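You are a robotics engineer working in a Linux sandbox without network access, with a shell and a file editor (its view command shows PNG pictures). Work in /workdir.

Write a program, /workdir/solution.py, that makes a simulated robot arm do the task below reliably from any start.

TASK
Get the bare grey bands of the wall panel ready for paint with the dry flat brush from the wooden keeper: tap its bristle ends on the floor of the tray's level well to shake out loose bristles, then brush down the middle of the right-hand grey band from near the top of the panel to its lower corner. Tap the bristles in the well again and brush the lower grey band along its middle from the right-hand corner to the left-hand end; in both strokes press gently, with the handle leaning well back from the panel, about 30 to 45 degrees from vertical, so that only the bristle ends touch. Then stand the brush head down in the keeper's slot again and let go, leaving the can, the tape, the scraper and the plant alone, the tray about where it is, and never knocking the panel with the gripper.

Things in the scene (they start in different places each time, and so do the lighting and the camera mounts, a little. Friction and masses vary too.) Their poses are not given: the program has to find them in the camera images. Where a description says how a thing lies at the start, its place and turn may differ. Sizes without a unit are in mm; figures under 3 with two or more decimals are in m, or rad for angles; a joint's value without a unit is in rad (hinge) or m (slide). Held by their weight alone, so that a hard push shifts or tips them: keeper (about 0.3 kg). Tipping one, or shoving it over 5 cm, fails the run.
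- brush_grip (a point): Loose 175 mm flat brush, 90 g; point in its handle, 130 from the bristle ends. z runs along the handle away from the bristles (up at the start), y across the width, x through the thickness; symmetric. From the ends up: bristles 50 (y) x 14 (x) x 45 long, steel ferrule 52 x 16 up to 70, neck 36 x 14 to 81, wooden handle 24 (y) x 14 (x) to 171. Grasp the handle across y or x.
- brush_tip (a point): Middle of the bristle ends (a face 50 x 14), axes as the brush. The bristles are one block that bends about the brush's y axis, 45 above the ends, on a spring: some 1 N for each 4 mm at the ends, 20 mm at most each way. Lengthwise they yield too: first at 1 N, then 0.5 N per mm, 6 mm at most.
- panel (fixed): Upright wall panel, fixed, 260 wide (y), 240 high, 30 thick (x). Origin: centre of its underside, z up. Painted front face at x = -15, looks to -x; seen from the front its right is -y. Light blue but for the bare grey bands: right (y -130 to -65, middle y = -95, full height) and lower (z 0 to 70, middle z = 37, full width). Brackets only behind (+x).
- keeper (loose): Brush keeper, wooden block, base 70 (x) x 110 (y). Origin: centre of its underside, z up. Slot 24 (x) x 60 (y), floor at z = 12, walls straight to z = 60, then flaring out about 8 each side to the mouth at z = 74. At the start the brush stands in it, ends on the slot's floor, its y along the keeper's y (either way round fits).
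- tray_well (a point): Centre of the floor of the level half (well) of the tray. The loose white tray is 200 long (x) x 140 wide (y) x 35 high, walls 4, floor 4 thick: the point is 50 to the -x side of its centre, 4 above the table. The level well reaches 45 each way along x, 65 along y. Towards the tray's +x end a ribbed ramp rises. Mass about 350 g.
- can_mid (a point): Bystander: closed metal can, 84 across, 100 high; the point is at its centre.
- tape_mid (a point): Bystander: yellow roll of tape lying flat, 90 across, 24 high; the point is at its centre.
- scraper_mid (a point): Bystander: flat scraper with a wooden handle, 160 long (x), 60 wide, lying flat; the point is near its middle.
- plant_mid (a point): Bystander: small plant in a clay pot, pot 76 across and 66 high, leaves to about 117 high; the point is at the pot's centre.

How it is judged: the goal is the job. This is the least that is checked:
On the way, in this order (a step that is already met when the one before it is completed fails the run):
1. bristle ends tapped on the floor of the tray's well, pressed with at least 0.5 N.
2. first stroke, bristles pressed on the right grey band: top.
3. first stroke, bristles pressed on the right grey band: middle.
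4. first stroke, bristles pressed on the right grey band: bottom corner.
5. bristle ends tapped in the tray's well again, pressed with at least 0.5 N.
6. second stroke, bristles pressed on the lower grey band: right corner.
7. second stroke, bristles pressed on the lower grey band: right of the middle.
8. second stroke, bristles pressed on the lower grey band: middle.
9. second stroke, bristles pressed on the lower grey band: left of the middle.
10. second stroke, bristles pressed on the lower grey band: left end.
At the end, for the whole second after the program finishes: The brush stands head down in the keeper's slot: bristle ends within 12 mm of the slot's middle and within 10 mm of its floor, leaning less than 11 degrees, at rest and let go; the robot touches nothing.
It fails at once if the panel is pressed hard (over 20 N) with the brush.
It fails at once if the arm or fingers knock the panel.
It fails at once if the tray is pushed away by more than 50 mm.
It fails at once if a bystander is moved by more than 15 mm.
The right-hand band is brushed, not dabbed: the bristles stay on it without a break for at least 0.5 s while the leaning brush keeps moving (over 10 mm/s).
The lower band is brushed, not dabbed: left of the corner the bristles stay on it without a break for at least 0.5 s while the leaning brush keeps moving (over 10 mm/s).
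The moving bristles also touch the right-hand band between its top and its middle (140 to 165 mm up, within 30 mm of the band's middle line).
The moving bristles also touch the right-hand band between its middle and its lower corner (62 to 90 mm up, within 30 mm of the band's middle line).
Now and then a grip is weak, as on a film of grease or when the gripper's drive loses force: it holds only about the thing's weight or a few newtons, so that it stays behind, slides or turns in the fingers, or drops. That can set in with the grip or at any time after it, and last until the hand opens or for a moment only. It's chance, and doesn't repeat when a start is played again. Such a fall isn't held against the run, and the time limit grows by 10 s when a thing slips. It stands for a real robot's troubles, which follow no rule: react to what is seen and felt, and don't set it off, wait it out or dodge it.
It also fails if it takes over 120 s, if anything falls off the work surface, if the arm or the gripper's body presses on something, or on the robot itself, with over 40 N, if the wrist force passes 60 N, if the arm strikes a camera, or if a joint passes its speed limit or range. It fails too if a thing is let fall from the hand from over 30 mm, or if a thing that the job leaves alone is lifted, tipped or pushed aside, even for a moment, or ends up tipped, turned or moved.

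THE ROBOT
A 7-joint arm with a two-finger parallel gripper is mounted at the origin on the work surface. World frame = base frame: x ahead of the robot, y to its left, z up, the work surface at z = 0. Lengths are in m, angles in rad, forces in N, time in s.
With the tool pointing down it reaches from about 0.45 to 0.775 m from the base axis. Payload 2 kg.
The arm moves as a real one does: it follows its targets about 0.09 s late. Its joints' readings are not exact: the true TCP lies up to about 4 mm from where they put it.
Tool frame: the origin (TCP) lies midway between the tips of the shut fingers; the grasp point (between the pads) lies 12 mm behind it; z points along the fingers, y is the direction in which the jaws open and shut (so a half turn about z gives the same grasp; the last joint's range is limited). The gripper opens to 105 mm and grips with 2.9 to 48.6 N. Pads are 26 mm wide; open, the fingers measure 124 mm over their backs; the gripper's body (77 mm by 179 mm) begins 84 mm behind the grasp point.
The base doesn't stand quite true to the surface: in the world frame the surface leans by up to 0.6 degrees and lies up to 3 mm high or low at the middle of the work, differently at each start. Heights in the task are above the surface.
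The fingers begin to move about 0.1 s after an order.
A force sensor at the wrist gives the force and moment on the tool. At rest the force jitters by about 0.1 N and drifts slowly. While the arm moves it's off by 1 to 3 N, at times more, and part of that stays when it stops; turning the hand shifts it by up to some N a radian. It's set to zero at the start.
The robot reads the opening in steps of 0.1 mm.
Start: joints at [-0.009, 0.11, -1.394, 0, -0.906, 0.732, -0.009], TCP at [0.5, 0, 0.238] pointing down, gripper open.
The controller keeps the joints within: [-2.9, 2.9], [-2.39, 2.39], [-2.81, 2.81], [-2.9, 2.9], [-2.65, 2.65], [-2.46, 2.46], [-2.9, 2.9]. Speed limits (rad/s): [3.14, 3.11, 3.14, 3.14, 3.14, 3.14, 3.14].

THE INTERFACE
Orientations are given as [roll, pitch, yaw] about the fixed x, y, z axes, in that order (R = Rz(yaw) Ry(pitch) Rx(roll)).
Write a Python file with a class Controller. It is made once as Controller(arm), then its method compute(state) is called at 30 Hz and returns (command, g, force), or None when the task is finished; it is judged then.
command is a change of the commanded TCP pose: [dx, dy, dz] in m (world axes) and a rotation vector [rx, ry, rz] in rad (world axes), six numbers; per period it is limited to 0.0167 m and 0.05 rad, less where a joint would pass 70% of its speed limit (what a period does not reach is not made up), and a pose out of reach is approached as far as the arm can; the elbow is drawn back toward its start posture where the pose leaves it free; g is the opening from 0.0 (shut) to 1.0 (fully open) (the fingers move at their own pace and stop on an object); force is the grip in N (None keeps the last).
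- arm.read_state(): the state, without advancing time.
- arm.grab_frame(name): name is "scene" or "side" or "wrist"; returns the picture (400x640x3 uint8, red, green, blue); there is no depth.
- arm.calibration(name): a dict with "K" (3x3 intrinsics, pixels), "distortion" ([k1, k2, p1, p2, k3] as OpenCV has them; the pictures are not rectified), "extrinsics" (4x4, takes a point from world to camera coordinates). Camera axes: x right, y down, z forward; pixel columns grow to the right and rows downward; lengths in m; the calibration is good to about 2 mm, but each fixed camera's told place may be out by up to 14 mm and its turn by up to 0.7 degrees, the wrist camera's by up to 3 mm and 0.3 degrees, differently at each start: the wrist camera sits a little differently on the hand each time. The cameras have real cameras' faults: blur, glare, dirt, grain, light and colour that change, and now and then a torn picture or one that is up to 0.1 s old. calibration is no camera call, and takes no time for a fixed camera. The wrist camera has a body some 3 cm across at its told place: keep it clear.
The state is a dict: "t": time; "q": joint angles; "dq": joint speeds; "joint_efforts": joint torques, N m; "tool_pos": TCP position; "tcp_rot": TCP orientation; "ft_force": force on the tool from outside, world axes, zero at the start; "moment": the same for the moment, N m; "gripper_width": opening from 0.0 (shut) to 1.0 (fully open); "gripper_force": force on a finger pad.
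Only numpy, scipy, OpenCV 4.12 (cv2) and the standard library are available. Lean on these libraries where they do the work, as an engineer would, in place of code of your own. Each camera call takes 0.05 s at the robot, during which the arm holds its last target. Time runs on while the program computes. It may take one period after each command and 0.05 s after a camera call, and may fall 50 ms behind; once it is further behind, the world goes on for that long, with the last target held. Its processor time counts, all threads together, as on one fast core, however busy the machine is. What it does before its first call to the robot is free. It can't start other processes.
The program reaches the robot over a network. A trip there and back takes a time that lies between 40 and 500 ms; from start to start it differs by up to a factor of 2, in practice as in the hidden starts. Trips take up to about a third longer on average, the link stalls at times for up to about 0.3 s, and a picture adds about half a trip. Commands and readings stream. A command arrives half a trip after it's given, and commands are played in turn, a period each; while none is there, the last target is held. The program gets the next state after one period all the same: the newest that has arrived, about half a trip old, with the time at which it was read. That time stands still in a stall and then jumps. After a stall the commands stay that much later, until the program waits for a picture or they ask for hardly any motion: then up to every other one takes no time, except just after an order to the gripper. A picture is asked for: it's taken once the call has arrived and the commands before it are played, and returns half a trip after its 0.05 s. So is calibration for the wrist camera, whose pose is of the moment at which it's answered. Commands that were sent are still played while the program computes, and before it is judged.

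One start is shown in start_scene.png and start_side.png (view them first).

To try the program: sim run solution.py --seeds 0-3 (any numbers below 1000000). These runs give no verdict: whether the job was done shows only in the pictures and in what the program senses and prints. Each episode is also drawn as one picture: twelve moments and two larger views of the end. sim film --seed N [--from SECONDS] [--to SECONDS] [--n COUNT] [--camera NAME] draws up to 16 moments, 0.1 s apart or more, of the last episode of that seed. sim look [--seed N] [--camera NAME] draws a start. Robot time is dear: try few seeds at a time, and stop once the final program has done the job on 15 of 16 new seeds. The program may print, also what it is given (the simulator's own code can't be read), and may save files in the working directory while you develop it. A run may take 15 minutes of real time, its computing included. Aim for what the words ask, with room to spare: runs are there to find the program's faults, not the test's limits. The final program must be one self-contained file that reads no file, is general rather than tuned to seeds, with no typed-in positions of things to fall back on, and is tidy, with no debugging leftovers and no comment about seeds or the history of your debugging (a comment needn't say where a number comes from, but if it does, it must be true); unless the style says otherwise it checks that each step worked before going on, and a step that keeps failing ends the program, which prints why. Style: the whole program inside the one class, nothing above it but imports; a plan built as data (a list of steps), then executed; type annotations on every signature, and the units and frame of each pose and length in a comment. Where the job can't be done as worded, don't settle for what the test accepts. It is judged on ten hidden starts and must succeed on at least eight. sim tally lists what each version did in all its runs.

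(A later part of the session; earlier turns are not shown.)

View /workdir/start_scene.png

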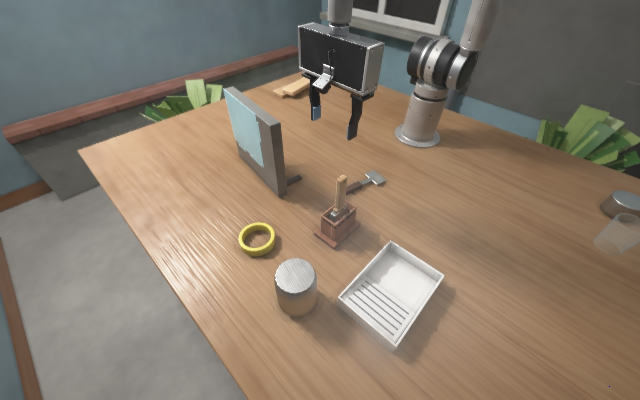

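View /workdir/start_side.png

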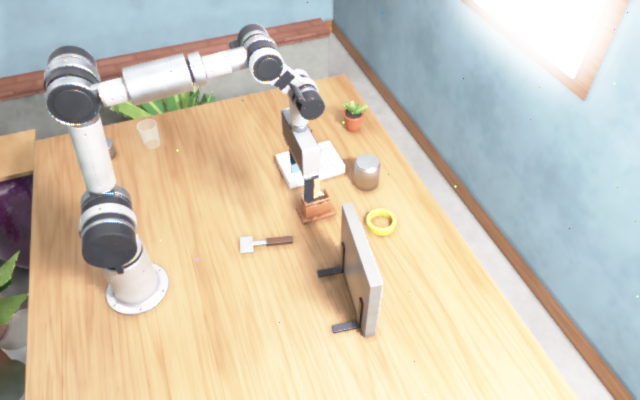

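```bash
cd /workdir; cat > solution.py <<'E'
import itertools
from collections import deque
from typing import Any, Generator, Iterable, Optional, Sequence

import cv2
import numpy as np
from scipy.optimize import differential_evolution
from scipy.spatial.transform import Rotation


class Controller:
    """Dusts the panel's two grey bands with the brush and stands the brush back in its keeper.

    Units are m, rad, N and s unless a comment says otherwise. A pose is a 4x4 matrix, in the
    world frame unless a comment says otherwise. A place is a pose written as
    (x, y, z, heading, roll, pitch), with R = Rz(heading) Rx(roll) Ry(pitch). The things' frames
    are those of the task; the brush's is at brush_grip, the tray's at the centre of its underside.

    The brush is gripped across its width with the hand tilted. A hand that points nearly straight
    down then leans the handle back from the panel, whose face looks away from the robot.
    """

    Motion = Generator[np.ndarray, None, Any]  # yields one command (m, rad; world axes) a period
    View = dict[str, Any]                      # a picture with its camera and its edge maps
    Shape = dict[str, np.ndarray]              # boxes and edge samples (m, the thing's frame)

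    class Fault(Exception):
        """A step did not work."""

    # Robot.
    RATE = 30.0                                # Hz
    DOWN = np.diag([-1.0, 1.0, -1.0, 1.0])     # TCP pose that points down, wrist camera towards +x
    SHOULDER = np.array([0.0, 0.0, 0.271])     # m, world
    WRIST_BACK = 0.327                         # m, tool frame: TCP back to the last bending joint
    SENSOR_BACK = 0.20                         # m, tool frame: TCP back to the force sensor
    PAD_BACK = 0.012                           # m, tool frame: TCP back to the grasp point
    REACH = (0.40, 0.835)                      # m, usable distance from shoulder to wrist
    TWIST = 2.7                                # rad, usable turn of the last joint
    JAWS = 0.105                               # m, full opening
    GRIP_FORCE = 45.0                          # N
    CRASH_FORCE = 14.0                         # N, a wrist force that stops any move
    HAND_OUTLINE = np.array([                  # pixels, wrist picture: hidden by the open hand
        (0, 400), (0, 345), (75, 345), (80, 318), (170, 312), (190, 262), (240, 218), (275, 222),
        (275, 290), (235, 335), (295, 335), (295, 226), (405, 226), (410, 216), (440, 218),
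        (505, 275), (535, 310), (625, 314), (640, 340), (640, 400)])

    # Job.
    TIP = 0.130                                # m, brush frame: grip down to the bristle ends
    HANDLE = 0.024                             # m, brush frame: the handle's width (y)
    SLOT_FLOOR = 0.012                         # m, keeper frame (z)
    WELL = (-0.050, 0.0, 0.004)                # m, tray frame
    FACE = -0.015                              # m, panel frame (x)
    CLUTTER = 0.120                            # m, world: no loose thing but the brush is taller
    TRAVEL = 0.145                             # m, world: lowest point of what travels
    STANDOFF = 0.025                           # m, bristles to the panel's face before a stroke
    PRESS = 2.2                                # N, on the panel during a stroke
    BRISTLES = 400.0                           # N/m, the leaning bristles along the panel's normal
    ATTEMPTS = 4                               # of one step
    LAST_LOOK = 113.0                          # s, after this there is no time to check the end

    BINS = 12                                  # edge directions in an edge map

    def __init__(self, arm: Any) -> None:
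        cv2.setNumThreads(1)
        self.arm = arm
        self.shapes = self.build_shapes()
        self.poses: dict[str, np.ndarray] = {}       # thing -> pose, world
        self.cameras: dict[str, dict] = {}           # extrinsics from world; the wrist's from tool
        self.first_views: dict[str, Controller.View] = {}
        self.status = "unseen"                       # of the brush: a key of remedies, or "held"
        self.in_hand = np.eye(4)                     # the brush's pose, tool frame
        self.target = np.eye(4)                      # commanded TCP pose, world
        self.opening = self.JAWS                     # m, commanded
        self.state: dict = {}
        self.wrenches: deque = deque(maxlen=6)       # latest force (N) and moment (N m), world axes
        self.remedies = {"lost": self.find_brush, "fallen": self.pick_up,
                         "slipped": self.stow, "stowed": self.pick_up}
        self.program = self.execute(self.build_plan())

    # ------------------------------------------------------------------ plan

    def build_plan(self) -> list[dict]:
        """Each step: its action, its arguments and the states of the brush it can start from."""
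        right_band = ((-0.095, 0.212), (-0.095, 0.035))  # m, panel frame: (y, z) from and to
        lower_band = ((-0.097, 0.036), (0.102, 0.036))   # m, panel frame: (y, z) from and to
        steps = [
            ("survey the table", self.survey, (), ("unseen",)),
            ("take the brush", self.pick_up, (), ("stowed",)),
            ("tap in the well", self.tap, (), ("held",)),
            ("brush the right-hand band", self.stroke, right_band, ("held",)),
            ("tap in the well again", self.tap, (), ("held",)),
            ("brush the lower band", self.stroke, lower_band, ("held",)),
            ("put the brush back", self.stow, (), ("held", "slipped", "stowed")),
        ]
        return [dict(zip(("name", "action", "args", "needs"), step)) for step in steps]

    def execute(self, plan: list[dict]) -> Motion:
        """Runs the steps; after a fault it gets the brush back under control and repeats one."""
        self.target = self.tcp()
        for step in plan:
            for _ in range(self.ATTEMPTS):
                try:
                    while self.status not in step["needs"]:
                        yield from self.remedies[self.status]()
                    yield from step["action"](*step["args"])
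                    print(f"{self.state['t']:5.1f} s  done: {step['name']}")
                    break
                except self.Fault as fault:
                    print(f"{self.state['t']:5.1f} s  {step['name']}: {fault}")
            else:
                print(f"Giving up: '{step['name']}' failed {self.ATTEMPTS} times.")
                return

    def compute(self, state: dict) -> Optional[tuple[np.ndarray, float, float]]:
        if state["t"] != self.state.get("t"):
            self.wrenches.append(np.r_[state["ft_force"], state["moment"]])
        self.state = state
        command = next(self.program, None)
        return None if command is None else (command, self.opening / self.JAWS, self.GRIP_FORCE)

    # ------------------------------------------------------------------ steps

    def survey(self) -> Motion:
        """Finds the panel, the tray and the keeper, and corrects the fixed cameras against them."""
        if not self.cameras:
            self.cameras = {name: dict(self.arm.calibration(name))
                            for name in ("scene", "side", "wrist")}
            self.cameras["wrist"]["extrinsics"] = self.cameras["wrist"]["extrinsics"] @ self.tcp()
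        high = self.target.copy()
        high[2, 3] = 0.35  # m, world: well above the panel
        close = []
        for y, z in ((-0.17, 0.36), (0.20, 0.32)):  # m, world: TCP over each half of the reach
            lookout = self.pose((0.51, y, z, 0, 0, -0.07)) @ self.DOWN
            yield from self.move([lookout] if close else [high, lookout])
            close.append(self.look("wrist"))
        fixed = [self.look("scene"), self.look("side")]

        found = {"panel": self.search(close + fixed, "panel", 0.010, 5),
                 "tray": self.search(close, "tray", 0.010, 6),
                 "full keeper": self.search(close, "full keeper", 0.007, 12)}
        for name, (pose, _) in found.items():
            pose, score = self.refine(close, name, pose, (0.005, 0.005, 0.008, 0.05, 0, 0), 0)
            if score < 0.18:
                raise self.Fault(f"the {name} is not in sight")
            self.poses[name.split()[-1]] = pose
        self.poses["brush"] = self.stowed_pose()
        for view in fixed:
            self.correct_camera(view)
        self.first_views = {view["camera"]: view for view in fixed}
        self.first_views.update(right=close[0], left=close[1])
        self.orient("panel", close + fixed)
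        self.orient("tray", close + fixed)
        self.status = "stowed"

    def pick_up(self) -> Motion:
        """Takes the brush out of the keeper or, if it fell, from where it lies."""
        fallen = self.status == "fallen"
        grasp, in_hand = self.choose_rescue_grasp() if fallen else self.choose_working_grasp()
        hover = self.raised(grasp, max(0.085, self.TRAVEL + 0.015 - grasp[2, 3]))
        self.opening = 0.046 if fallen else 0.060  # m
        try:
            yield from self.travel(hover, settle=False)
            yield from self.move([grasp], speed=0.12)
            self.opening = 0.0
            yield from self.await_fingers()
            if abs(self.width() - self.HANDLE) > 0.004:
                raise self.Fault("the fingers missed the handle")
        except self.Fault:
            self.status = "lost"
            raise
        self.in_hand = in_hand
        self.status = "slipped" if fallen else "held"
        yield from self.rise()

    def tap(self) -> Motion:
        """Presses the upright brush's bristle ends on the floor of the well."""
        well = (self.poses["tray"] @ self.pose(self.WELL))[:3, 3]
        panel_heading = self.place(self.poses["panel"] @ self.pose((0, 0, 0, np.pi)))[3]
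        hand_heading = self.place(self.target @ self.DOWN)[3]
        options = []
        for heading in np.radians(np.arange(-120, 121, 10)):
            tool = self.tool_for(self.pose((*well, heading)) @ self.pose((0, 0, self.TIP)))
            turn = abs(heading - hand_heading) + 1.2 * abs(heading - panel_heading)
            options.append((min(self.margin([tool, self.lifted(tool)]), 0.04) - 0.003 * turn, tool))
        on_floor = max(options, key=lambda option: option[0])[1]

        yield from self.travel(self.lifted(on_floor))
        self.check_grip()
        yield from self.move([self.raised(on_floor, 0.013)], speed=0.15)
        try:
            depth = yield from self.touch(np.array([0, 0, -1.0]), 0.026, 1.0, self.wrench())
            if depth is None:
                raise self.Fault("the bristles did not reach the well's floor")
            yield from self.wait(0.15)
        finally:
            yield from self.rise()

    def stroke(self, start: Sequence[float], end: Sequence[float]) -> Motion:
        """Brushes the panel from start to end, each (y, z) in m in the panel frame."""
        inward = self.poses["panel"][:3, 0]
        first, last = self.stroke_pose(*start), self.stroke_pose(*end)
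        yield from self.travel(self.lifted(self.shifted(first, -self.STANDOFF * inward)),
                               settle=False)
        try:
            yield from self.move([self.shifted(first, -0.014 * inward)], speed=0.15)
            unloaded = self.wrench()
            depth = yield from self.touch(inward, 0.027, 0.7, unloaded)
            if depth is None:
                raise self.Fault("the bristles did not reach the panel")
            depth += (self.PRESS - 0.9) / self.BRISTLES - 0.014  # m beyond the face as seen
            yield from self.move([self.shifted(first, depth * inward)], settle=False)
            yield from self.drag(first, last, depth, unloaded)
        except self.Fault:
            if self.status == "held":
                self.status = "slipped"
            raise
        finally:
            away = self.shifted(self.target, -(self.STANDOFF + 0.005) * inward)
            yield from self.move([away], speed=0.12, settle=False, guarded=False)
        yield from self.rise()

    def stow(self) -> Motion:
        """Stands the brush in the keeper's slot, lets go and checks that it stands."""
        if self.status == "stowed":
            return
        if self.status == "slipped":
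            yield from self.move([self.raised(self.target, max(0, 0.29 - self.target[2, 3]))],
                                 speed=0.12)
            self.measure_grip()
        for _ in range(3):
            standing = self.choose_stowing(self.in_hand)[1]
            yield from self.travel(self.lifted(standing))
            if not self.measure_grip():
                break
            self.status = "slipped"
        else:
            standing = self.choose_stowing(self.in_hand)[1]
        yield from self.move([self.raised(standing, 0.075)], speed=0.15)
        depth = yield from self.touch(np.array([0, 0, -1.0]), 0.0765, 3.5, self.wrench(),
                                      speed=0.04, by_moment=False)
        if depth is not None and depth < 0.060:
            self.status = "slipped"
            raise self.Fault("the brush caught on the keeper")
        yield from self.settle()
        self.poses["brush"] = self.stowed_pose()
        self.status, self.opening = "lost", 0.060  # m
        yield from self.await_fingers()
        yield from self.move([self.raised(self.target, 0.10)], speed=0.15, settle=False)
        if self.state["t"] > self.LAST_LOOK:
            self.status = "stowed"
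            return
        self.opening = self.JAWS
        back = self.target @ self.pose((0.045, 0, -0.02))  # m, tool frame: keeper clear of the hand
        yield from self.move([back if self.margin([back]) > 0.01 else self.target])
        if not self.sees_brush_stowed([self.look("wrist"), self.look("scene"), self.look("side")]):
            raise self.Fault("the brush is not seen standing in the keeper")
        self.status = "stowed"

    def find_brush(self) -> Motion:
        """Looks for a brush that is no longer in the hand, starting where it was last known."""
        self.opening = self.JAWS
        yield from self.await_fingers()
        yield from self.rise()
        views = [(yield from self.look_down_at(self.poses["brush"][:3, 3]))]
        fixed = [self.look("scene"), self.look("side")]
        if self.sees_brush_stowed(views + fixed):
            self.status = "stowed"
            return
        fixed = [self.novel(view) for view in fixed]
        flat = self.pose((0, 0, 0.012, 0, 0, -np.pi / 2))
        pose, _ = self.search(views + fixed, "brush", 0.008, 10, flat, self.poses["brush"][:2, 3],
                              (0.020, 0.012, 0.012, 0.2, 0.12, 0.35))
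        self.poses["brush"] = pose
        aside = pose[:3, 3] + (0, 0.10 if self.target[1, 3] < pose[1, 3] else -0.10, 0)
        views.append((yield from self.look_down_at(aside)))
        pose, _ = self.refine(views + fixed, "brush", pose, (0.02, 0.01, 0.012, 0.4, 0.1, 0.3), 1, 40)
        pose, score = self.refine(views, "brush", pose, (0.005, 0.004, 0.005, 0.15, 0.04, 0.08), 0)
        if score < 0.2:
            raise self.Fault("the fallen brush is not in sight")
        self.poses["brush"], self.status = pose, "fallen"
        if "can" not in self.poses:
            self.find_bystanders()

    # ------------------------------------------------------------------ choice of poses

    def grip(self, tilt: float, offset: Sequence[float] = (0, 0, 0)) -> np.ndarray:
        """The brush's pose, tool frame, for a hand tilted about the jaws' axis against the handle.

        offset: the grasp point in m, brush frame.
        """
        return np.linalg.inv(self.pose((*offset, 0, 0, -tilt)) @ self.DOWN
                             @ self.pose((0, 0, self.PAD_BACK)))

    def tool_for(self, brush: np.ndarray) -> np.ndarray:
        """The TCP pose that puts the held brush at a pose (both world)."""
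        return brush @ np.linalg.inv(self.in_hand)

    def stowed_pose(self) -> np.ndarray:
        """The pose (world) of the brush standing in the middle of the slot."""
        return self.poses["keeper"] @ self.pose((0, 0, self.SLOT_FLOOR + self.TIP))

    def choose_stowing(self, in_hand: np.ndarray) -> tuple[float, np.ndarray]:
        """The margin (m) and TCP pose (world) of the better way round to stand the brush."""
        options = []
        for turn in (0, np.pi):
            tool = self.stowed_pose() @ self.pose((0, 0, 0, turn)) @ np.linalg.inv(in_hand)
            margin = self.margin([tool, self.raised(tool, self.TRAVEL - self.SLOT_FLOOR)],
                                 self.bystanders())
            options.append((margin, tool))
        return max(options, key=lambda option: option[0])

    def choose_working_grasp(self) -> tuple[np.ndarray, np.ndarray]:
        """TCP pose (world) and brush pose (tool frame) to take the brush from the keeper."""
        options = []
        for tilt in np.radians([41, 37, 33]):
            margin, tool = self.choose_stowing(self.grip(tilt))
            options.append((min(margin, 0.012) + 0.01 * tilt, tool, self.grip(tilt)))
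        margin, tool, in_hand = max(options, key=lambda option: option[0])
        if margin < 0:
            raise self.Fault("the brush is out of reach")
        return self.poses["brush"] @ np.linalg.inv(self.stowed_pose()) @ tool, in_hand

    def choose_rescue_grasp(self) -> tuple[np.ndarray, np.ndarray]:
        """TCP pose (world) and brush pose (tool frame) to take a fallen brush to the keeper."""
        surface = np.mean([self.poses[name][2, 3] for name in ("panel", "tray", "keeper")])
        things = ["keeper", "tray", *self.bystanders()]
        options = []
        for tilt in np.radians([*range(-90, 0, 10), *range(0, 91, 10)]):
            stowing = self.choose_stowing(self.grip(tilt))[0]
            for turn, along in itertools.product((0, np.pi), (0, -0.022, 0.018)):
                brush = self.poses["brush"] @ self.pose((0, 0, 0, turn))
                tool = brush @ np.linalg.inv(self.grip(tilt, (0, 0, along)))
                if stowing < 0 or tool[2, 2] > -0.6:
                    continue
                lowest = tool[2, 3] - 0.013 * abs(tool[2, 0]) - 0.032 * abs(tool[2, 1])
                floor = max(surface, brush[2, 3] - 0.03)
                tool = self.raised(tool, max(0, floor + 0.003 - lowest))
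                margin = self.margin([self.raised(tool, z) for z in (0, 0.04, 0.09, 0.15)], things)
                worth = min(margin, stowing, 0.015) - 0.004 * abs(tilt) - 0.1 * abs(along)
                if margin > 0:
                    options.append((worth, tool, np.linalg.inv(tool) @ brush))
        if not options:
            raise self.Fault("there is no room to grasp the fallen brush")
        return max(options, key=lambda option: option[0])[1:]

    def stroke_pose(self, y: float, z: float) -> np.ndarray:
        """TCP pose (world) with the leaning bristles just on the face at y, z (m, panel frame)."""
        for lean in np.radians([39, 38, 37, 36, 35, 34]):
            half_thickness = 0.007 * np.cos(lean)
            ends = self.poses["panel"] @ self.pose((self.FACE - half_thickness, y, z, np.pi, 0, lean))
            tool = self.tool_for(ends @ self.pose((0, 0, self.TIP)))
            if self.reach(self.shifted(tool, -self.STANDOFF * self.poses["panel"][:3, 0])) > 0.01:
                break
        return tool

    def bystanders(self) -> list[str]:
        return [name for name in ("can", "tape", "scraper", "plant") if name in self.poses]

    def holding(self) -> bool:
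        return self.status in ("held", "slipped")

    def reach(self, tools: np.ndarray) -> float:
        """The least room (m) that TCP poses (world) leave within the arm's working range."""
        tools = tools.reshape(-1, 4, 4)
        wrist = tools[:, :3, 3] - self.WRIST_BACK * tools[:, :3, 2] - self.SHOULDER
        distance = np.linalg.norm(wrist, axis=1)
        twist = np.arctan2(wrist[:, 1], wrist[:, 0]) - np.arctan2(-tools[:, 0, 1], tools[:, 1, 1])
        return float(min(distance.min() - self.REACH[0], self.REACH[1] - distance.max(),
                         0.2 * (self.TWIST - np.abs(twist).max())))

    def body(self, tools: np.ndarray, with_brush: bool) -> np.ndarray:
        """Points (m, world) on the hand, and on the held brush, at TCP poses (world)."""
        points = self.shapes["hand"]["edges"][:, :3]
        if with_brush:
            points = np.vstack([points, self.apply(self.in_hand, self.shapes["brush"]["sparse"])])
        return np.vstack([self.apply(tool, points) for tool in tools.reshape(-1, 4, 4)])

    def distance(self, points: np.ndarray, name: str) -> float:
        """The least distance (m, negative inside) of points (m, world) from a thing."""
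        local = self.apply(np.linalg.inv(self.poses[name]), points)
        least = np.inf
        for low, high in self.shapes[name]["boxes"]:
            gap = np.maximum(low - local, local - high)
            outside = np.linalg.norm(np.maximum(gap, 0), axis=1)
            least = min(least, (outside + np.minimum(gap.max(axis=1), 0)).min())
        return float(least)

    def margin(self, tools: Sequence[np.ndarray], things: Sequence[str] = ()) -> float:
        """The least room (m) of the hand at TCP poses (world): reach, panel and other things."""
        tools = np.array(tools)
        points = self.body(tools, False)
        low = points[points[:, 2] < self.CLUTTER + 0.04]
        return min(self.reach(tools), self.distance(points, "panel") - 0.008,
                   *(self.distance(low, name) for name in things if len(low)), np.inf)

    def lifted(self, tool: np.ndarray) -> np.ndarray:
        """A TCP pose (world), raised until the hand and what it holds are at travelling height."""
        return self.raised(tool, max(0, self.TRAVEL - self.body(tool, self.holding())[:, 2].min()))

    # ------------------------------------------------------------------ motion

    def command(self, tool: np.ndarray, guarded: bool = True) -> Motion:
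        """One period's command towards a TCP pose (world); watches for a drop and for a crash."""
        if guarded and self.holding():
            self.poses["brush"] = self.tcp() @ self.in_hand
            if abs(self.width() - self.HANDLE) > 0.006:
                self.status = "lost"
                raise self.Fault("the brush is no longer between the fingers")
        sinking = tool[2, 3] < self.target[2, 3] + 1e-4
        if guarded and sinking and np.linalg.norm(self.wrench(2)[:3]) > self.CRASH_FORCE:
            raise self.Fault("the hand ran into something")
        turn = Rotation.from_matrix(tool[:3, :3] @ self.target[:3, :3].T).as_rotvec()
        step = np.r_[tool[:3, 3] - self.target[:3, 3], turn]
        self.target = tool
        yield step

    def wait(self, seconds: float) -> Motion:
        for _ in range(round(seconds * self.RATE)):
            yield from self.command(self.target)

    def path(self, tools: Sequence[np.ndarray], speed: float, ramp: float = 0.4) -> np.ndarray:
        """TCP poses (world), one a period, through the given ones with rounded corners."""
        places = np.array([self.place(tool @ self.DOWN) for tool in tools])
        legs = np.diff(places, axis=0)
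        times = np.maximum(np.linalg.norm(legs[:, :3], axis=1) / speed,
                           np.linalg.norm(legs[:, 3:], axis=1) / min(4 * speed, 1.1))
        times = np.r_[0, np.cumsum(times + 1e-6)]
        window = np.hanning(round(ramp * self.RATE) + 2)[1:-1]
        ticks = np.arange(2 - len(window), np.ceil(times[-1] * self.RATE) + len(window)) / self.RATE
        smooth = [np.convolve(np.interp(ticks, times, column), window / window.sum(), "valid")
                  for column in places.T]
        return self.pose(np.transpose(smooth)) @ self.DOWN

    def move(self, tools: Sequence[np.ndarray], speed: float = 0.28, settle: bool = True,
             guarded: bool = True) -> Motion:
        """Moves through TCP poses (world); with settle, makes sure that the last one is reached."""
        for _ in range(3):
            for tool in self.path([self.target, *tools], speed):
                yield from self.command(tool, guarded)
            if not settle or (yield from self.settle()):
                return
            self.target, tools, speed = self.tcp(), tools[-1:], 0.1
        raise self.Fault("the arm does not reach its target")

    def settle(self) -> Motion:
        """Waits for the arm to rest; returns whether it rests on its target."""
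        begun = self.state["t"]
        while True:
            yield from self.command(self.target)
            error = np.linalg.inv(self.tcp()) @ self.target
            on_target = (np.linalg.norm(error[:3, 3]) < 0.0022
                         and Rotation.from_matrix(error[:3, :3]).magnitude() < 0.012)
            still, waited = np.abs(self.state["dq"]).max() < 0.025, self.state["t"] - begun
            if (still and (on_target or waited > 1.2)) or waited > 3.0:
                return on_target

    def rise(self) -> Motion:
        """Goes straight up to travelling height."""
        yield from self.move([self.lifted(self.target)], speed=0.2, settle=False)

    def travel(self, goal: np.ndarray, settle: bool = True) -> Motion:
        """Goes to a TCP pose (world) above the clutter, round or over the panel where needed."""
        if self.lifted(self.target)[2, 3] > self.target[2, 3] + 0.01:
            yield from self.rise()
        panel, start = self.poses["panel"], self.target
        beside = []  # both ends of the way, moved along the panel to beyond its right-hand end
        for tool in (start, goal):
            y = self.apply(np.linalg.inv(panel), tool[None, :3, 3])[0, 1]
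            beside.append(self.shifted(tool, min(0, -0.22 - y) * panel[:3, 1]))
        best = (-np.inf, [goal])
        for lift, vias in itertools.product((0, 0.04, 0.09, 0.14),
                                            ([], beside[:1], beside[1:], beside)):
            way = [self.raised(tool, lift) for tool in (start, *vias, goal)] + [goal]
            tools = self.path([start, *way], 0.28)[::3]
            points = self.body(tools, self.holding())
            room = min(self.reach(tools) + 0.02, self.distance(points, "panel"),
                       points[:, 2].min() - self.CLUTTER + 0.005,
                       self.distance(points, "brush") if self.status == "stowed" else np.inf)
            best = max(best, (room - 0.01 * lift, way), key=lambda option: option[0])
            if room > 0.02:
                break
        if best[0] < 0.004:
            raise self.Fault("there is no clear way")
        yield from self.move(best[1], speed=0.16 if self.status == "slipped" else 0.28,
                             settle=settle)

    def await_fingers(self) -> Motion:
        """Waits until the fingers have reached their opening or have stopped on something."""
        begun = changed = self.state["t"]
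        width = self.width()
        while self.state["t"] - begun < 2.5 and abs(self.width() - self.opening) > 0.003:
            yield np.zeros(6)
            if abs(self.width() - width) > 0.0004:
                changed, width = self.state["t"], self.width()
            if changed > begun and self.state["t"] - changed > 0.25:
                return

    def pressure(self, direction: np.ndarray, unloaded: np.ndarray, by_moment: bool) -> float:
        """The force (N) with which the bristle ends press along a direction (world).

        While the arm moves, the moment that this force makes is far steadier than the force reading.
        """
        change = self.wrench(3) - unloaded
        ends = self.apply(self.in_hand, np.array([[0, 0, -self.TIP]]))[0]
        lever = self.target[:3, :3] @ (ends + (0, 0, self.SENSOR_BACK))
        per_newton = -np.r_[direction, np.cross(lever, direction)]
        weight = np.repeat([1.0, 500.0 * by_moment], 3)
        return float(change @ (weight * per_newton) / (per_newton @ (weight * per_newton)))

    def touch(self, direction: np.ndarray, span: float, force: float, unloaded: np.ndarray,
              speed: float = 0.015, by_moment: bool = True) -> Motion:
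        """Creeps up to span (m) along a direction (world) until the bristle ends press with force.

        Returns how far (m) the arm had come, or None if nothing was met. The target never runs far
        ahead of the last reading, so a stalled link cannot drive the brush in.
        """
        start, sent, idle = self.target, 0.0, 0
        while idle < 0.5 * self.RATE:
            come = float((self.state["tool_pos"] - start[:3, 3]) @ direction)
            if self.pressure(direction, unloaded, by_moment) > force:
                return come
            ahead = min(sent + speed / self.RATE, come + 0.33 * speed, span)
            idle = idle + 1 if ahead <= sent + 1e-5 and (come > span - 0.002) else 0
            if come > span - 0.002 and not by_moment:
                idle = self.RATE * (sent >= span)
            sent = max(sent, ahead)
            yield from self.command(self.shifted(start, sent * direction))
        return None

    def drag(self, first: np.ndarray, last: np.ndarray, depth: float, unloaded: np.ndarray) -> Motion:
        """Goes from one TCP pose to the other (world), adjusting depth (m) to keep up the pressure."""
        inward = self.poses["panel"][:3, 0]
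        tools = self.path([first, last], 0.06, ramp=0.6)
        read, begun_at = self.state["t"], depth
        for tool in [*tools, *[last] * 10]:
            force = self.pressure(inward, unloaded, True)
            if not 0.5 < force < 7.0 or abs(depth - begun_at) > 0.009:
                raise self.Fault(f"the bristles do not bear evenly on the panel ({force:.1f} N)")
            elapsed, read = min(self.state["t"] - read, 0.07), self.state["t"]
            depth += (self.PRESS - force) / self.BRISTLES * elapsed / 0.9
            yield from self.command(self.shifted(tool, depth * inward))

    # ------------------------------------------------------------------ sensing

    def tcp(self) -> np.ndarray:
        """The TCP's pose as read (world)."""
        pose = self.pose(self.state["tool_pos"])
        pose[:3, :3] = Rotation.from_euler("xyz", self.state["tcp_rot"]).as_matrix()
        return pose

    def width(self) -> float:
        """The opening as read (m)."""
        return self.state["gripper_width"] * self.JAWS

    def wrench(self, count: int = 5) -> np.ndarray:
        """The mean of the latest readings of force (N) and moment (N m), world axes."""
        return np.mean(list(self.wrenches)[-count:], axis=0)

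    def check_grip(self) -> None:
        if self.measure_grip():
            self.status = "slipped"
            raise self.Fault("the brush has moved in the fingers")

    def measure_grip(self) -> bool:
        """Finds the brush between the pads; returns whether it has moved there."""
        views = [self.novel(self.look("scene")), self.novel(self.look("side")), self.look("wrist")]
        expected = self.tcp() @ self.in_hand
        _, unmoved = self.refine(views, "brush", expected, (0.003, 0.003, 0.004, 0, 0, 0.03), 1, 8)
        slides = [self.tcp() @ self.grip(tilt, (x, 0, z)) for tilt, x, z in itertools.product(
            np.radians(np.arange(-100, 101, 4)), (-0.008, 0, 0.008), np.arange(-0.04, 0.045, 0.008))]
        slides = np.array(slides)
        scores = sum(self.support(view, self.shapes["brush"]["sparse"], slides, 2) for view in views)
        pose, score = max((self.refine(views, "brush", slides[i], (0.006, 0.002, 0.008, 0, 0, 0.08), 1, 10)
                           for i in np.argsort(scores)[:-4:-1]), key=lambda fit: fit[1])
        ends = np.array([[0, 0, -self.TIP]])
        shift = np.linalg.norm(self.apply(pose, ends) - self.apply(expected, ends))
        if shift < 0.007 or score < unmoved + 0.05:
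            return False
        self.in_hand = np.linalg.inv(self.tcp()) @ pose
        self.in_hand[1, 3] = 0.0
        return True

    def sees_brush_stowed(self, views: list[View]) -> bool:
        """Whether the brush stands in the keeper; if so, the poses of both are brought up to date."""
        keeper, _ = self.refine(views, "full keeper", self.poses["keeper"],
                                (0.012, 0.012, 0, 0.2, 0, 0), 1)
        keeper, _ = self.refine(views, "keeper", keeper, (0.005, 0.005, 0, 0.1, 0, 0), 0, 12)
        floor = keeper @ self.pose((0, 0, self.SLOT_FLOOR))
        ends, score = self.refine(views, "stowed brush", floor, (0.005, 0.005, 0.004, 0.15, 0.08, 0.16), 1)
        if score < 0.2:
            return False
        self.poses.update(keeper=keeper, brush=ends @ self.pose((0, 0, self.TIP)))
        return True

    def look_down_at(self, point: np.ndarray) -> Motion:
        """Returns a wrist view from as nearly above a point (m, world) as the arm reaches."""
        spot = point[:2] - (0.085, 0)  # m, world: the camera is ahead of the TCP
        spot *= np.clip(np.linalg.norm(spot), 0.45, 0.72) / np.linalg.norm(spot)
        yield from self.travel(self.pose((*spot, 0.29)) @ self.DOWN)
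        return self.look("wrist")

    def find_bystanders(self) -> None:
        """Finds the things to keep away from while a fallen brush is picked up."""
        views = [self.first_views[name] for name in ("right", "left", "scene")]
        for name, turn in (("can", 180), ("tape", 180), ("scraper", 10)):
            self.poses[name] = self.search(views, name, 0.008, turn)[0]

    def orient(self, name: str, views: list[View]) -> None:
        """Settles which way round a thing stands: by the panel's paint or by the tray's ribs."""
        def evidence(pose: np.ndarray) -> float:
            if name == "tray":
                return sum(self.support(view, self.shapes["ribs"]["edges"], pose[None], 2)[0]
                           for view in views)
            paint = self.apply(pose, np.array([[self.FACE, 0.0, 0.16], [self.FACE, -0.1, 0.12]]))
            total = 0.0
            for view in views:
                if np.linalg.inv(view["extrinsics"] @ pose)[0, 3] < -0.1:
                    pixels = self.apply(view["extrinsics"], paint) @ view["K"].T
                    blue, bare = (np.log(cv2.getRectSubPix(view["picture"], (3, 3), (u / w, v / w))
                                         .mean(axis=(0, 1)) + 10) for u, v, w in pixels)
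                    total += (blue - bare) @ (-1, 0.5, 0.5)
            return total
        self.poses[name] = max((self.poses[name] @ self.pose((0, 0, 0, turn)) for turn in (0, np.pi)),
                               key=evidence)

    def correct_camera(self, view: View) -> None:
        """Moves a fixed camera until it sees the things where the wrist camera saw them."""
        things = (("panel", "panel"), ("tray", "tray"), ("keeper", "full keeper"))
        centre = self.pose(np.mean([self.poses[name][:3, 3] for name, _ in things], axis=0))
        edges = []
        for name, shape in things:
            seen = self.visible(view, shape, self.poses[name])
            pose = np.linalg.inv(centre) @ self.poses[name]
            edges.append(np.c_[self.apply(pose, seen), seen[:, 3:] @ pose[:3, :3].T])
        self.shapes["all"] = {"boxes": np.empty((0, 2, 3)), "edges": np.vstack(edges)}
        seen_at, _ = self.refine([view], "all", centre, (0.02,) * 3 + (0.012,) * 3, 2)
        seen_at, _ = self.refine([view], "all", seen_at, (0.008,) * 3 + (0.01,) * 3, 0, 35)
        view["extrinsics"] = view["extrinsics"] @ seen_at @ np.linalg.inv(centre)
        self.cameras[view["camera"]]["extrinsics"] = view["extrinsics"]

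    # ------------------------------------------------------------------ edge matching

    def look(self, camera: str) -> View:
        """Takes a picture. Its maps hold the edge strength by direction, at three blurs."""
        lens = self.cameras[camera]
        picture = cv2.undistort(self.arm.grab_frame(camera), lens["K"], lens["distortion"])
        extrinsics = lens["extrinsics"]
        blind = np.ones(picture.shape[:2], np.uint8)
        blind[2:-2, 2:-2] = 0
        if camera == "wrist":
            self.state = self.arm.read_state()
            extrinsics = extrinsics @ np.linalg.inv(self.tcp())
            cv2.fillPoly(blind, [self.HAND_OUTLINE + (0, 12 * self.holding())], 1)
        logs = np.log(cv2.GaussianBlur(picture.astype(np.float32), (0, 0), 0.8) + 25)
        tones = cv2.transform(logs, np.float32([[0.33, 0.34, 0.33], [1.2, -1.2, 0], [0.5, 0.5, -1]]))
        gx, gy = (cv2.Sobel(tones, -1, dx, 1 - dx, scale=1 / 8) for dx in (1, 0))
        xx, yy, xy = (cv2.GaussianBlur(cv2.transform(a * b, np.ones((1, 3), np.float32)), (0, 0), 0.7)
                      for a, b in ((gx, gx), (gy, gy), (gx, gy)))
        power = xx + yy
        grain = max(0.015, 1.5 * float(np.sqrt(np.median(power[::4, ::4]))))
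        maps = np.empty((3, self.BINS, *blind.shape), np.uint8)
        for i in range(self.BINS):
            sin, cos = float(np.sin(i * np.pi / self.BINS)), float(np.cos(i * np.pi / self.BINS))
            across = xx * sin ** 2 + yy * cos ** 2 - xy * (2 * sin * cos)
            edge = np.maximum(np.sqrt(np.abs(across)) - 1.3 * np.sqrt(np.abs(power - across)), 0)
            edge = cv2.convertScaleAbs(edge / (edge + grain), alpha=127)
            for blur in range(3):
                wide = cv2.dilate(edge, np.ones((2 * blur + 1,) * 2, np.uint8))
                wide = cv2.GaussianBlur(wide, (0, 0), 0.6 * blur) if blur else wide
                maps[blur, i] = cv2.addWeighted(wide, 1, cv2.blur(wide, (31, 31)), -0.7, 128)
                np.copyto(maps[blur, i], 128, where=blind > 0)
        return {"camera": camera, "picture": picture, "K": lens["K"], "extrinsics": extrinsics,
                "maps": maps}

    def novel(self, view: View) -> View:
        """A fixed camera's view without the edges that were there at the survey."""
        old = np.maximum(self.first_views[view["camera"]]["maps"], 128) - 128
        return {**view, "maps": np.maximum(view["maps"] - np.minimum(old, view["maps"]),
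                                           np.minimum(view["maps"], 128))}

    def support(self, view: View, edges: np.ndarray, poses: np.ndarray, blur: int) -> np.ndarray:
        """For each pose (world) of a thing, the mean strength of the picture's edges under its own."""
        camera = (view["K"] @ view["extrinsics"][:3] @ poses).astype(np.float32)
        turn = camera[:, :, :3].reshape(-1, 3)
        point = (turn @ edges[:, :3].T.astype(np.float32)).reshape(len(poses), 3, -1) + camera[:, :, 3:]
        along = (turn @ edges[:, 3:].T.astype(np.float32)).reshape(len(poses), 3, -1)
        depth = np.maximum(point[:, 2], 1e-3)
        u, v = point[:, 0] / depth, point[:, 1] / depth
        angle = np.arctan2(along[:, 1] - v * along[:, 2], along[:, 0] - u * along[:, 2])
        layer = np.rint(angle * np.float32(self.BINS / np.pi)).astype(np.int16) % self.BINS
        _, rows, columns = view["maps"][blur].shape
        values = cv2.remap(view["maps"][blur].reshape(-1, columns), np.clip(u, 0, columns - 1),
                           np.clip(v, 0, rows - 1) + layer * rows, cv2.INTER_LINEAR)
        return (values.mean(axis=1) - 128) / 127

    def visible(self, view: View, name: str, pose: np.ndarray) -> np.ndarray:
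        """The edge samples (the thing's frame) that a thing at a pose (world) does not hide itself."""
        shape = self.shapes[name]
        eye = np.linalg.inv(view["extrinsics"] @ pose)[:3, 3]
        return shape["edges"][~self.hidden(shape["edges"][:, :3], eye, shape["boxes"])]

    def refine(self, views: list[View], name: str, pose: np.ndarray, span: Sequence[float],
               blur: int, rounds: int = 22) -> tuple[np.ndarray, float]:
        """The best pose (world) and its score, within span (a place, the thing's frame) of a pose."""
        seen = [self.visible(view, name, pose) for view in views]

        def cost(offsets: np.ndarray) -> np.ndarray:
            poses = pose @ self.pose(offsets.T)
            return -np.mean([self.support(view, edges, poses, blur)
                             for view, edges in zip(views, seen)], axis=0)
        fit = differential_evolution(cost, [(-limit, limit) for limit in span], x0=np.zeros(6),
                                     vectorized=True, updating="deferred", polish=False,
                                     popsize=12, maxiter=rounds, tol=1e-4, rng=0)
        return pose @ self.pose(fit.x), -float(fit.fun)

    def search(self, views: list[View], name: str, step: float, turn: float,
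               rest: np.ndarray = np.eye(4), near: Optional[np.ndarray] = None,
               span: Sequence[float] = (0.012, 0.012, 0.006, 0.15, 0, 0)) -> tuple[np.ndarray, float]:
        """The best pose (world) and score of a thing anywhere on the table, or near a spot (m, world).

        step (m) and turn (degrees) space the trials; rest is its pose (world) lying at the origin.
        """
        spots = np.mgrid[0.25:0.95:step, -0.6:0.6:step].reshape(2, -1).T
        radius = np.linalg.norm(spots, axis=1)
        if near is not None:
            spots = spots[np.linalg.norm(spots - near, axis=1) < 0.25]
        elif name in ("panel", "tray", "full keeper"):
            spots = spots[(radius > 0.40) & (radius < 0.78) & (spots[:, 0] > 0.33)]
        headings = np.radians(np.arange(0, 360 if name in ("brush", "scraper") else 180, turn))
        scores = np.empty((len(headings), len(spots)))
        for i, heading in enumerate(headings):
            for j in range(0, len(spots), 1000):
                poses = np.tile(self.pose((0, 0, 0, heading)) @ rest, (len(spots[j:j + 1000]), 1, 1))
                poses[:, :2, 3] = spots[j:j + 1000]
                scores[i, j:j + 1000] = sum(self.support(view, self.shapes[name]["sparse"], poses, 2)
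                                            for view in views)
        fits = []
        for _ in range(4):
            i, j = np.unravel_index(scores.argmax(), scores.shape)
            scores[:, np.linalg.norm(spots - spots[j], axis=1) < 0.02] = -np.inf
            fits.append(self.refine(views, name, self.pose((*spots[j], 0, headings[i])) @ rest,
                                    span, 1, 12))
        return max(fits, key=lambda fit: fit[1])

    # ------------------------------------------------------------------ geometry

    def build_shapes(self) -> dict[str, Shape]:
        """Boxes are written (centre x, size x, size y, bottom z, top z) in mm, the thing's frame."""
        brush = [(0, 14, 50, -130, -85), (0, 16, 52, -85, -60), (0, 14, 36, -60, -49),
                 (0, 14, 24, -49, 42)]
        keeper = [(0, 70, 110, 0, 12), (0, 47, 83, 12, 74)]

        def lift(boxes: list[tuple], height: float) -> list[tuple]:
            return [(*box[:3], box[3] + height, box[4] + height) for box in boxes]
        shapes = {
            "panel": self.shape([(0, 30, 260, 0, 240)], 0.02, 0.07),
            "tray": self.shape([(0, 200, 140, 0, 35)], 0.02, 0.05),
            "ribs": self.shape([(x, 0, 100, 15, 15) for x in range(15, 90, 6)], 0.02, 0.05),
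            "keeper": self.shape(keeper, 0.012, 0.03),
            "full keeper": self.shape(keeper + lift(brush[1:], 142), 0.012, 0.04),
            "brush": self.shape(brush, 0.008, 0.03),
            "stowed brush": self.shape(lift(brush[2:], 130), 0.006, 0.03),
            "scraper": self.shape([(-55, 50, 60, 0, 4), (35, 90, 22, 0, 16)], 0.012, 0.03),
            "can": self.shape([(0, 84, 84, 0, 100)], 0.02, 0.03),
            "tape": self.shape([(0, 90, 90, 0, 24)], 0.02, 0.03),
            "hand": self.shape([(0, 26, 70, -25, 0), (0, 30, 90, -60, -25), (0, 40, 124, -96, -60),
                                *[(0, 77, 179, z - 25, z) for z in range(-96, -200, -25)],
                                (0, 77, 60, -200, -96), (-68, 64, 56, -195, -96),
                                (0, 90, 90, -280, -220), (0, 110, 130, -380, -280)], 0.025, 0.03),
        }
        shapes["ribs"]["edges"] = shapes["ribs"]["edges"][shapes["ribs"]["edges"][:, 4] > 0]
        for name in ("tray", "full keeper", "scraper"):  # searched by the edges that show from above
            sparse, boxes = shapes[name]["sparse"], shapes[name]["boxes"]
            shown = ~self.hidden(sparse[:, :3], np.array([0, 0, 9.0]), boxes) & (sparse[:, 2] > 0.001)
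            shapes[name]["sparse"] = sparse[shown]
        return shapes

    def shape(self, rows: Iterable[tuple], fine: float, coarse: float) -> Shape:
        """Boxes (corners in m) and samples along their edges at two spacings (m)."""
        boxes = np.array([[(x - dx / 2, -dy / 2, bottom), (x + dx / 2, dy / 2, top)]
                          for x, dx, dy, bottom, top in rows]) / 1000
        return {"boxes": boxes, "edges": self.sample(boxes, fine), "sparse": self.sample(boxes, coarse)}

    @staticmethod
    def sample(boxes: np.ndarray, spacing: float) -> np.ndarray:
        """Rows of point (m) and direction along the edges of boxes, in the boxes' frame."""
        rows = []
        for (low, high), axis in itertools.product(boxes, range(3)):
            count = max(1, round((high[axis] - low[axis]) / spacing))
            ticks = list(zip(low, high))
            ticks[axis] = low[axis] + (np.arange(count) + 0.5) / count * (high[axis] - low[axis])
            rows += [(*point, *np.eye(3)[axis]) for point in itertools.product(*ticks)]
        return np.array(rows)

    @staticmethod
    def hidden(points: np.ndarray, eye: np.ndarray, boxes: np.ndarray) -> np.ndarray:
        """Which points have a box between them and the eye (all in m, in one frame)."""
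        rays = eye - points
        rays[np.abs(rays) < 1e-9] = 1e-9
        cuts = (np.stack([boxes[:, 0] + 4e-4, boxes[:, 1] - 4e-4])[:, :, None] - points) / rays
        enter, leave = cuts.min(axis=0).max(axis=-1), cuts.max(axis=0).min(axis=-1)
        return ((enter < leave) & (leave > 0) & (enter < 1)).any(axis=0)

    @staticmethod
    def pose(places: Any) -> np.ndarray:
        """The pose of a place, or the poses of several; angles left out are zero."""
        places = np.asarray(places, float)
        angles = np.zeros((*places.shape[:-1], 3))
        angles[..., :places.shape[-1] - 3] = places[..., 3:]
        poses = np.zeros((*places.shape[:-1], 4, 4))
        poses[..., :3, :3] = Rotation.from_euler("ZXY", angles).as_matrix()
        poses[..., :3, 3], poses[..., 3, 3] = places[..., :3], 1.0
        return poses

    @staticmethod
    def place(pose: np.ndarray) -> np.ndarray:
        return np.r_[pose[:3, 3], Rotation.from_matrix(pose[:3, :3]).as_euler("ZXY")]

    @staticmethod
    def apply(pose: np.ndarray, points: np.ndarray) -> np.ndarray:
        """Points (m; the first three columns) taken from a pose's frame to the frame it is given in."""
        return points[:, :3] @ pose[:3, :3].T + pose[:3, 3]

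    @staticmethod
    def shifted(pose: np.ndarray, offset: np.ndarray) -> np.ndarray:
        """A pose (world) moved by an offset (m, world)."""
        moved = pose.copy()
        moved[:3, 3] += offset
        return moved

    def raised(self, pose: np.ndarray, height: float) -> np.ndarray:
        """A pose (world) moved up by a height (m)."""
        return self.shifted(pose, np.array([0, 0, height]))
E
cat > off.py <<'E'
import pickle,glob,time,sys,numpy as np,cv2
from solution import Controller
np.set_printoptions(precision=3,suppress=True,linewidth=200)
class Arm:
    def __init__(s,pics): s.pics=pics;s.i=-1
    def grab_frame(s,n):
        s.i+=1; assert s.pics[s.i][0]==n; return s.pics[s.i][1]
    def read_state(s): return s.pics[s.i][3]
    def calibration(s,n): return next(p[2] for p in s.pics if p[0]==n)
def draw(c,v,name,T,im,col=(255,0,0),sc=1):
    e=c.visible(v,name,T);p=c.apply(v['extrinsics']@T,e)@v['K'].T;p=p[:,:2]/p[:,2:]
    for a in p: cv2.circle(im,(int((a[0]+.5)*sc),int((a[1]+.5)*sc)),1,col,-1)
def surveyed(pics,verbose=False):
    c=Controller(Arm(pics)); c.state=pics[0][3]; c.move=lambda *a,**k:iter(())
    r=c.refine
    def rf(v,n,p,s,b,*a):
        o=r(v,n,p,s,b,*a); print(' ',n,b,round(o[1],2),end=''); return o
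    if verbose: c.refine=rf
    list(c.survey()); c.refine=r; return c
if __name__=='__main__':
  rows=[]
  for f in sorted(glob.glob('d/p2_*')):
    pics=pickle.load(open(f,'rb'))[1]; t=time.process_time()
    c=surveyed(pics,True); print('\n',round(time.process_time()-t,2),{k:c.place(v)[:4] for k,v in c.poses.items()})
    t,ih=c.choose_working_grasp(); print('  grasp',c.place(t@c.DOWN),c.choose_stowing(ih)[0])
    row=[]
    for k in('right','scene','side'):
        v=c.first_views[k];im=v['picture'].copy()
        for n,s in(('panel','panel'),('tray','tray'),('keeper','full keeper')): draw(c,v,s,c.poses[n],im)
        row.append(im[:350])
    rows.append(np.hstack(row))
  cv2.imwrite('m.png',np.vstack(rows[:5])[...,::-1]);cv2.imwrite('m2.png',np.vstack(rows[5:])[...,::-1])
E
OMP_NUM_THREADS=1 python3 off.py
```

```text
  panel 1 0.35  panel 1 0.25  panel 1 0.31  panel 1 0.22  tray 1 0.44  tray 1 0.38  tray 1 0.29  tray 1 0.27  full keeper 1 0.33  full keeper 1 0.21  full keeper 1 0.26  full keeper 1 0.23  panel 0 0.4  tray 0 0.47  full keeper 0 0.3  all 2 0.34  all 0 0.31  all 2 0.45  all 0 0.44
 3.65 {'panel': array([ 0.563, -0.323, -0.007,  3.009]), 'tray': array([ 0.502,  0.385, -0.   , -0.168]), 'keeper': array([ 0.472, -0.023, -0.005,  1.088]), 'brush': array([ 0.472, -0.023,  0.137,  1.088])}
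  grasp [ 0.468 -0.03   0.128 -2.054  0.    -0.716] 0.0741175333964141
  panel 1 0.34  panel 1 0.3  panel 1 0.24  panel 1 0.32  tray 1 0.54  tray 1 0.46  tray 1 0.45  tray 1 0.28  full keeper 1 0.29  full keeper 1 0.16  full keeper 1 0.15  full keeper 1 0.17  panel 0 0.42  tray 0 0.58  full keeper 0 0.26  all 2 0.46  all 0 0.52  all 2 0.46  all 0 0.46
 2.89 {'panel': array([ 0.517, -0.238, -0.004,  2.931]), 'tray': array([ 0.638,  0.107,  0.001, -0.247]), 'keeper': array([0.541, 0.378, 0.002, 1.107]), 'brush': array([0.541, 0.378, 0.144, 1.107])}
  grasp [ 0.544  0.385  0.135  1.107  0.    -0.716] 0.10077192696634829
  panel 1 0.43  panel 1 0.4  panel 1 0.33  panel 1 0.23  tray 1 0.53  tray 1 0.49  tray 1 0.43  tray 1 0.34  full keeper 1 0.37  full keeper 1 0.17  full keeper 1 0.2  full keeper 1 0.22  panel 0 0.43  tray 0 0.57  full keeper 0 0.38  all 2 0.46  all 0 0.49  all 2 0.45  all 0 0.44
 2.38 {'panel': array([ 0.611, -0.276, -0.003,  3.131]), 'tray': array([ 0.627,  0.058,  0.002, -0.192]), 'keeper': array([ 0.409,  0.265, -0.002,  1.122]), 'brush': array([0.409, 0.265, 0.14 , 1.122])}
Traceback (most recent call last):
  File "/workdir/off.py", line 25, in <module>
    t,ih=c.choose_working_grasp(); print('  grasp',c.place(t@c.DOWN),c.choose_stowing(ih)[0])
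         ~~~~~~~~~~~~~~~~~~~~~~^^
  File "/workdir/solution.py", line 320, in choose_working_grasp
    raise self.Fault("the brush is out of reach")
solution.Controller.Fault: the brush is out of reach
```

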